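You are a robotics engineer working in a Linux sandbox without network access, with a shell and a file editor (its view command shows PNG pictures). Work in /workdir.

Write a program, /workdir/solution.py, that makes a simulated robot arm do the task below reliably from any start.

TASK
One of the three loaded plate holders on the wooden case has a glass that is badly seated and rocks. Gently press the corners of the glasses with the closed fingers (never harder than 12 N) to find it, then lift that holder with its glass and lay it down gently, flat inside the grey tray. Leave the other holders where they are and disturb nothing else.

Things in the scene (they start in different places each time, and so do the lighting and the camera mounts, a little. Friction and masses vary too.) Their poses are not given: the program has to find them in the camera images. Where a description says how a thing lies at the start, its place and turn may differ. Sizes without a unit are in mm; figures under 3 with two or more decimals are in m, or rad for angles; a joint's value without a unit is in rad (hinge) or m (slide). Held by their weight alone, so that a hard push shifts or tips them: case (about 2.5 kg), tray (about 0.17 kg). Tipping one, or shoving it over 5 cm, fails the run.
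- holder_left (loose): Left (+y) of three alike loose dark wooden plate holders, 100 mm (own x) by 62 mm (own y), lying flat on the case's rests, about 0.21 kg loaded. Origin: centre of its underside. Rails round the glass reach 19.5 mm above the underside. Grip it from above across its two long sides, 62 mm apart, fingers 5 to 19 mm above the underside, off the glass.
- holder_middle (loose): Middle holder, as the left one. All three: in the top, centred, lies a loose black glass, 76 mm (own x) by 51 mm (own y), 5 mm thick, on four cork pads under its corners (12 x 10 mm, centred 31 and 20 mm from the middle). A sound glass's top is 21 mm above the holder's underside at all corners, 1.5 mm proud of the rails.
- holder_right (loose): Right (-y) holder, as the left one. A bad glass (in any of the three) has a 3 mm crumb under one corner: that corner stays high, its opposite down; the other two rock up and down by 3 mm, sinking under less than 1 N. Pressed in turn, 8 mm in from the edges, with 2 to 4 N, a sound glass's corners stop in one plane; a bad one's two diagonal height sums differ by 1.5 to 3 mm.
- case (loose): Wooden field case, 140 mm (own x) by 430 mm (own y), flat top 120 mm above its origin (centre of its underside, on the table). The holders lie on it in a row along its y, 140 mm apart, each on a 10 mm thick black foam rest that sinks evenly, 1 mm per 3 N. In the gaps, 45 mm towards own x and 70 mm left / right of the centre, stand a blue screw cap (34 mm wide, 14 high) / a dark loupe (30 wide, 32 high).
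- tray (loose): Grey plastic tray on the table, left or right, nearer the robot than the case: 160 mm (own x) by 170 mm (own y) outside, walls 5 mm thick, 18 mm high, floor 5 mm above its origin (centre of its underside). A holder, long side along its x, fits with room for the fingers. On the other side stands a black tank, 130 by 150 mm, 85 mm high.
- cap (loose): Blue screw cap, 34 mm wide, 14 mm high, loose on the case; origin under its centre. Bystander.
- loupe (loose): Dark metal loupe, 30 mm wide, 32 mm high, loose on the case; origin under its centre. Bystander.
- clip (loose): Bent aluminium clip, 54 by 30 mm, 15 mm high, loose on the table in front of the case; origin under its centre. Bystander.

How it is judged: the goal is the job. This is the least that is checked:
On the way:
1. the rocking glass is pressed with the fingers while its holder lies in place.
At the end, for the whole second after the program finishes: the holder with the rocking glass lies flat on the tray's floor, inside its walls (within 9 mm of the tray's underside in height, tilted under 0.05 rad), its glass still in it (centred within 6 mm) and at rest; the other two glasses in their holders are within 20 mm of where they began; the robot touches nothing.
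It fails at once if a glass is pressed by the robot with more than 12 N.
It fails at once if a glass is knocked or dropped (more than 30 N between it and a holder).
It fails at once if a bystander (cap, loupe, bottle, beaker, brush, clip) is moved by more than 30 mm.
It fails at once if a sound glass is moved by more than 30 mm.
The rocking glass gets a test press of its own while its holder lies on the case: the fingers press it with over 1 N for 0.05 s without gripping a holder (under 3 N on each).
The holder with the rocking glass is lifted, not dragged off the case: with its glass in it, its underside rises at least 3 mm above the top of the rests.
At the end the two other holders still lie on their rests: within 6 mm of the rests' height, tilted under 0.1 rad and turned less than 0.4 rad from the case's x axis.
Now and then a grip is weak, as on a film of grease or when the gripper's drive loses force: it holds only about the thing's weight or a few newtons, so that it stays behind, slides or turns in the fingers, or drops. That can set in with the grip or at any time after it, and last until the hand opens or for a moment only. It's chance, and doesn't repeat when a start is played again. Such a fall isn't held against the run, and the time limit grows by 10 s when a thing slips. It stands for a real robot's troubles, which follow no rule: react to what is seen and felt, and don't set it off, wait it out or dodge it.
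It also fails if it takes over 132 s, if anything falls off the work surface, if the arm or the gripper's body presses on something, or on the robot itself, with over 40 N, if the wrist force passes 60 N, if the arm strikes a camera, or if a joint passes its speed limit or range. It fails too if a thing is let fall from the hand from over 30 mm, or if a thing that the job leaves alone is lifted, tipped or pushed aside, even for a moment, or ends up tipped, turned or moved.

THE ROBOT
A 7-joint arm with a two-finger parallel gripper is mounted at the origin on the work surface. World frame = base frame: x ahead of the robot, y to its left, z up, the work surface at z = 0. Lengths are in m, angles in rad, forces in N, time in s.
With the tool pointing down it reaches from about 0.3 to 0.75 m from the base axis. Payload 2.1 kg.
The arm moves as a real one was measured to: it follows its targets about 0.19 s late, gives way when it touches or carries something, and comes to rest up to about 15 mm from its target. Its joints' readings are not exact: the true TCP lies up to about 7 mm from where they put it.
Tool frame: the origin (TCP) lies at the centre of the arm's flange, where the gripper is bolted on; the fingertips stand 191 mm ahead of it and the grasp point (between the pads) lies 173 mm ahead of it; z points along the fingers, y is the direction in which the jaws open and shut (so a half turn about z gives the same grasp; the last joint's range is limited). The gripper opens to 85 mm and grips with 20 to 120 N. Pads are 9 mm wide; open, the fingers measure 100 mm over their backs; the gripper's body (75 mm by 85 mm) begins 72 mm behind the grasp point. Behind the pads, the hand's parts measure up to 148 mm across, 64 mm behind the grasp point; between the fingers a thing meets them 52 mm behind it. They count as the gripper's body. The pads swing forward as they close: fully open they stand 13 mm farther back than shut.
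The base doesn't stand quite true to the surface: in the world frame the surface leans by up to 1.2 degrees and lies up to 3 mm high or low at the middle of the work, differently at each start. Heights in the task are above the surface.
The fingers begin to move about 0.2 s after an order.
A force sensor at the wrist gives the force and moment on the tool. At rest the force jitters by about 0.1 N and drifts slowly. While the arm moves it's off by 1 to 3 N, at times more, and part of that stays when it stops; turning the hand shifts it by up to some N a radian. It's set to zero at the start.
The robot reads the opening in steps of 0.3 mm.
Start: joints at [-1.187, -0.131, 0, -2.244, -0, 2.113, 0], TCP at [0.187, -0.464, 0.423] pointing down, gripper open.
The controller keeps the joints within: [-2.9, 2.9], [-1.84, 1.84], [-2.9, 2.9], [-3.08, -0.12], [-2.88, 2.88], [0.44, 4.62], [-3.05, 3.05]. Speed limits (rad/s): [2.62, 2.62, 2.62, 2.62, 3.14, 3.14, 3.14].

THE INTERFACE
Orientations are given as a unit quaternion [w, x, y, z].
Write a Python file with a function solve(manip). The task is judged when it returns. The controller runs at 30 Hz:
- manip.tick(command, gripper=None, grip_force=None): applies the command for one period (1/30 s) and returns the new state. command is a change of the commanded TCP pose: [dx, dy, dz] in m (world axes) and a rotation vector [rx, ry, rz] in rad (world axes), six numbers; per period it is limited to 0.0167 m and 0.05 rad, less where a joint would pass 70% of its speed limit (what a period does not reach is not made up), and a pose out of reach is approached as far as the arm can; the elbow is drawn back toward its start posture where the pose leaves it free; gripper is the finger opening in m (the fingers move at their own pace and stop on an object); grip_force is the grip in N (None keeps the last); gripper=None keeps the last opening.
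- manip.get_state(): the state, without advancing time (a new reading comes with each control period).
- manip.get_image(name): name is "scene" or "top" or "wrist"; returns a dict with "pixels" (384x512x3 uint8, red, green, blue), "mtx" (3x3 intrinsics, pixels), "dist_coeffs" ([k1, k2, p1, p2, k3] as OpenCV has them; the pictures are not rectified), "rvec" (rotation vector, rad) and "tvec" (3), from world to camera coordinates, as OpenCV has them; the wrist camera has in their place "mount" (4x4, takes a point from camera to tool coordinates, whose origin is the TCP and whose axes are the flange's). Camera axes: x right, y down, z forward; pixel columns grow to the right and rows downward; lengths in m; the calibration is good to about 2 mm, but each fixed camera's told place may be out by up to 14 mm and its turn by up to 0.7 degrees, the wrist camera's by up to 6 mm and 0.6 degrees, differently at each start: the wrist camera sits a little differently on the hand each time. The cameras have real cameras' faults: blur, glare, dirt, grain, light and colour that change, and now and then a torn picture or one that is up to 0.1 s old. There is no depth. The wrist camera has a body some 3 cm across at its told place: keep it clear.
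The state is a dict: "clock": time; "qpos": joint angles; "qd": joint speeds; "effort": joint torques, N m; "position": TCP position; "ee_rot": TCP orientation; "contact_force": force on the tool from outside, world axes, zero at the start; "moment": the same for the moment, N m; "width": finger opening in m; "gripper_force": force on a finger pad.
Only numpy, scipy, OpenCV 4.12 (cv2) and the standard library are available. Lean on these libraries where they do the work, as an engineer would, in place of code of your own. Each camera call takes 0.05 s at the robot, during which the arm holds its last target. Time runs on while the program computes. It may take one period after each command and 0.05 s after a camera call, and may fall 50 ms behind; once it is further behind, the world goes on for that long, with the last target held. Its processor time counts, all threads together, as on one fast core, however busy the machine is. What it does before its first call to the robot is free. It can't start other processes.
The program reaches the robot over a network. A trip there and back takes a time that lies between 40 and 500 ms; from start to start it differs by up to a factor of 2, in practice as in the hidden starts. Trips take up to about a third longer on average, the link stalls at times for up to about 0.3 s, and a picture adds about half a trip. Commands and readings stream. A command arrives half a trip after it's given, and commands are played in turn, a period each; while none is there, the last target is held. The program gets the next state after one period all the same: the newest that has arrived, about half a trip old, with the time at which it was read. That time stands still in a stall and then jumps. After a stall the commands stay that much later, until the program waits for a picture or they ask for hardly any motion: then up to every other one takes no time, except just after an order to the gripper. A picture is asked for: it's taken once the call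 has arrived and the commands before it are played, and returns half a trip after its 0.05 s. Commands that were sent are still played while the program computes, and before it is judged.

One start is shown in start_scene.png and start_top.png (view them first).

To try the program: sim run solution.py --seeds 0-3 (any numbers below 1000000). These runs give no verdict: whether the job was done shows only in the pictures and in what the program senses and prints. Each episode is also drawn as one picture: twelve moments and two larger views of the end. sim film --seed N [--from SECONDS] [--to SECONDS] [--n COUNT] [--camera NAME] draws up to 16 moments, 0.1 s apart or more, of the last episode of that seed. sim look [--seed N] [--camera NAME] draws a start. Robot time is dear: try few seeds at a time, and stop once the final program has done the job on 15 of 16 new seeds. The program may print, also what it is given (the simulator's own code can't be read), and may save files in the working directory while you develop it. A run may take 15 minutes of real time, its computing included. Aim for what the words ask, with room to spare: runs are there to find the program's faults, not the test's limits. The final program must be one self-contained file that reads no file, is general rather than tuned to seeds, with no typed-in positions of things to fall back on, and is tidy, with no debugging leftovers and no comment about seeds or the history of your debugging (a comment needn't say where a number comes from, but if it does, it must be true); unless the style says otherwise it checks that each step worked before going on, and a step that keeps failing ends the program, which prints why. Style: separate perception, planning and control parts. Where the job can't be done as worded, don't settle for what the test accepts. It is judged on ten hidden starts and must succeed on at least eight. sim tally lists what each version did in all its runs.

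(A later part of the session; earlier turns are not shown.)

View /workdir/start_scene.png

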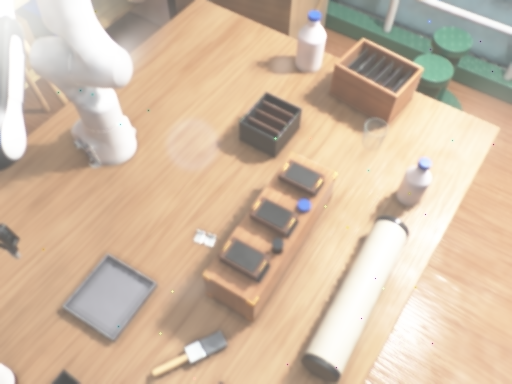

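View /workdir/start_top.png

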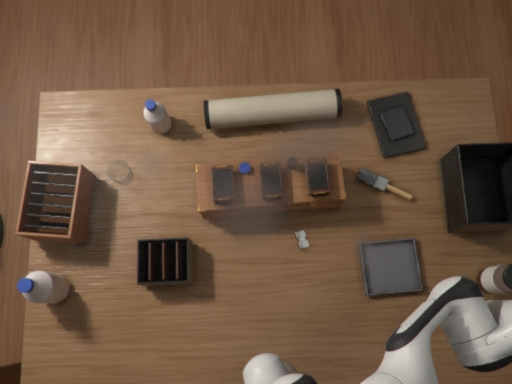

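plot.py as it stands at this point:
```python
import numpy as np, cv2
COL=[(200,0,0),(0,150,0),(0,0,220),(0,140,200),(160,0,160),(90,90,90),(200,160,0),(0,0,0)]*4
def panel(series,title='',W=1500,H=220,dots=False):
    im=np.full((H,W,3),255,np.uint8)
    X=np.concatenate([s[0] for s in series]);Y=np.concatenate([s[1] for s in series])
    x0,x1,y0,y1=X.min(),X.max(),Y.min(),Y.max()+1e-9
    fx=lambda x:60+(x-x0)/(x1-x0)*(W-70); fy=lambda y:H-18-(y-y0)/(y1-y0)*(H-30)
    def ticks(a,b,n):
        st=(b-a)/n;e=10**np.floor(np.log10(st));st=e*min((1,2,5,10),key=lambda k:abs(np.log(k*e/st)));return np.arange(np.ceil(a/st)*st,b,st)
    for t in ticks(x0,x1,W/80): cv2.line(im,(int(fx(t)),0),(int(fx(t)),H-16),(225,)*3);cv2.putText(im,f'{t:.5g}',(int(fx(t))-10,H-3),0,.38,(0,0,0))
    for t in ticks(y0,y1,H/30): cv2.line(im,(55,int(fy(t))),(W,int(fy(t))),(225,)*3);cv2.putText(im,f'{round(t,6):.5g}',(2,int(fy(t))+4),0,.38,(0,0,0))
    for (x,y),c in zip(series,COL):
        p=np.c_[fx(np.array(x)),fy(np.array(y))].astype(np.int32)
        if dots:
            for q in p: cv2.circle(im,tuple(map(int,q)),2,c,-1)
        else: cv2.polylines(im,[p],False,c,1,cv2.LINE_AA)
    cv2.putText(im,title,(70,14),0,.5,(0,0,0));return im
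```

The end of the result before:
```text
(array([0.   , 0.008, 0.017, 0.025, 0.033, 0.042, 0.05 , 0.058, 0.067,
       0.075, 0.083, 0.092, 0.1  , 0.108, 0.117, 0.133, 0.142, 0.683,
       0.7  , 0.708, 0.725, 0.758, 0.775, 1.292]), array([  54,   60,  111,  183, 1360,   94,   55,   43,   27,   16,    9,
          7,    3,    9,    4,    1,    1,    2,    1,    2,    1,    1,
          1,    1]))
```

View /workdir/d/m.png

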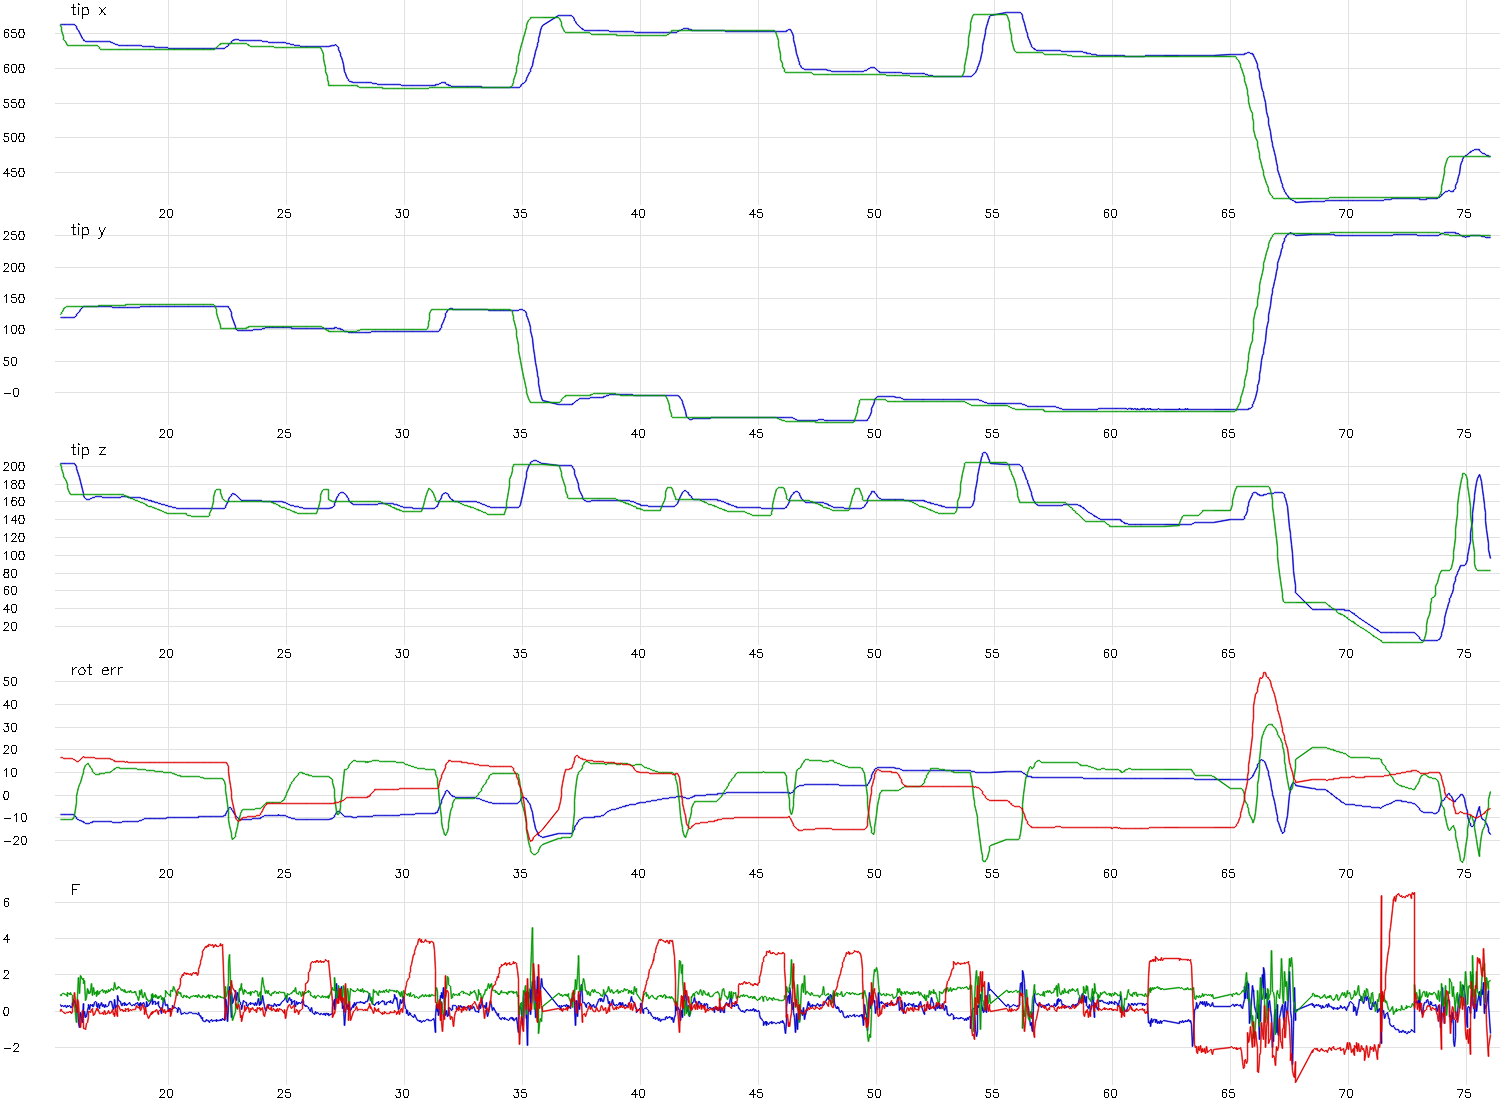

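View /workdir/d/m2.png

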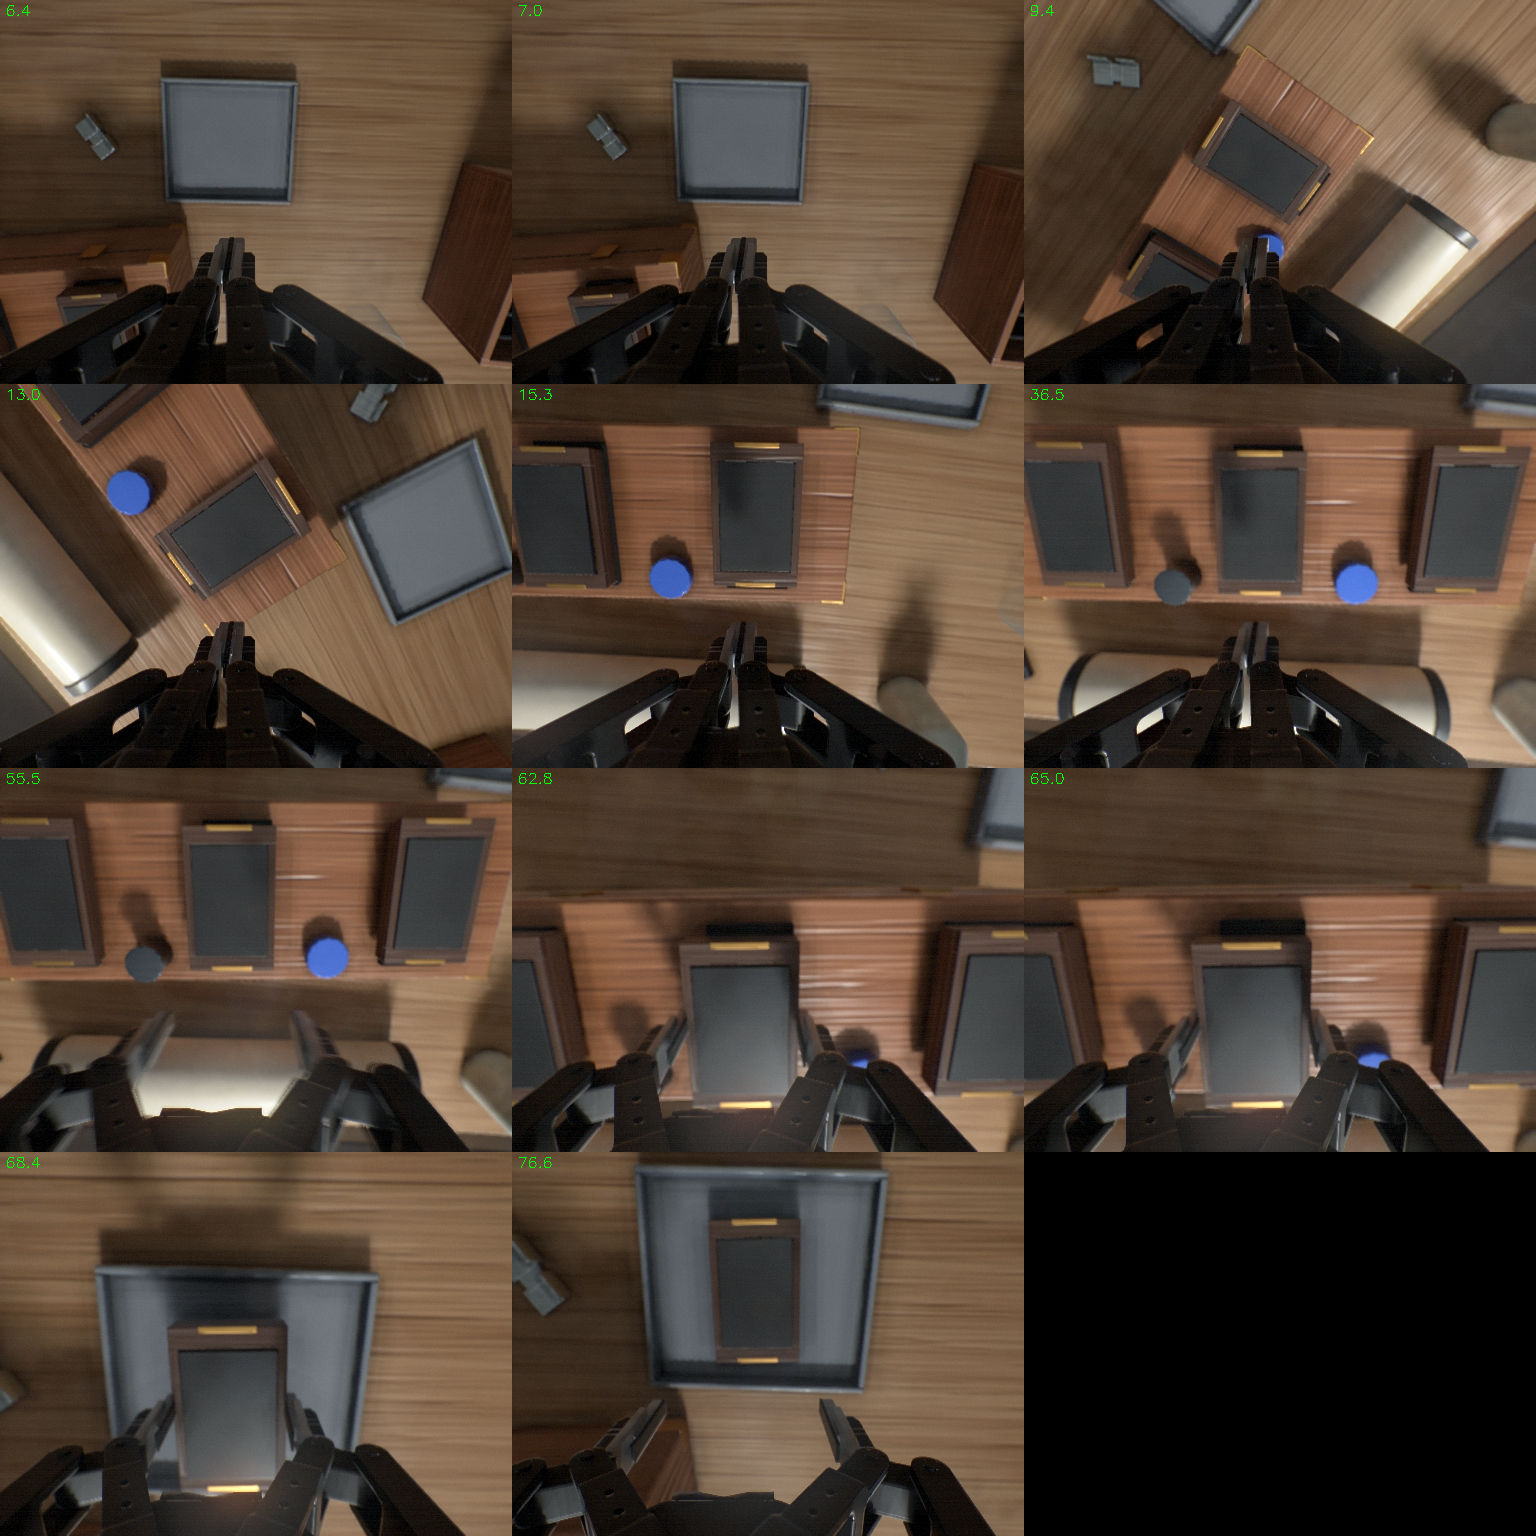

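```bash
cd /workdir; cat > p2.py <<'E'
import pickle,sys
from plot import *
from scipy.spatial.transform import Rotation as Rot
P=[]
for n in sys.argv[1:]:
    L,I=pickle.load(open(f'd/r_{n}.pkl','rb'))[:2]
    g=lambda k:np.array([l[k] for l in L])
    t=g('clock');R=Rot.from_quat(g('ee_rot'),scalar_first=True);tip=(g('position')+R.apply([0,0,.191]))*1e3;ct=(g('cmd')+Rot.from_quat(g('cR')).apply([0,0,.191]))*1e3
    F=g('contact_force')[:,2]
    m=(t>14)&(tip[:,2]<185)&(tip[:,2]>140)&(g('width')<.01)
    P.append(np.hstack([panel([(tip[m,i],tip[m,2])],n+'xy'[i],W=750,H=300,dots=True) for i in (0,1)]))
    k=np.flatnonzero((F[:-1]>2.1)&m[:-1]&(np.diff(ct[:,2])>0.3)&(np.r_[0,np.diff(ct[:-1,2])]<=0.01))
    print(n,[tuple((tip-ct)[i,:2].round(1).tolist()) for i in k])
cv2.imwrite('d/m.png',np.vstack(P))
E
python3 p2.py 43688 4883e
```

View /workdir/d/m.png

```text
43688 [(1.2, -3.8), (1.9, -2.7), (4.9, -2.5), (-0.5, -1.0), (4.6, -0.8), (-1.4, 0.8), (4.9, 2.0), (0.2, 2.9)]
4883e [(0.7, -2.8), (0.9, -1.1), (3.2, -3.4), (-4.2, -3.0), (3.1, -1.5), (0.4, 0.3), (1.7, 1.0), (0.3, -2.1)]
```

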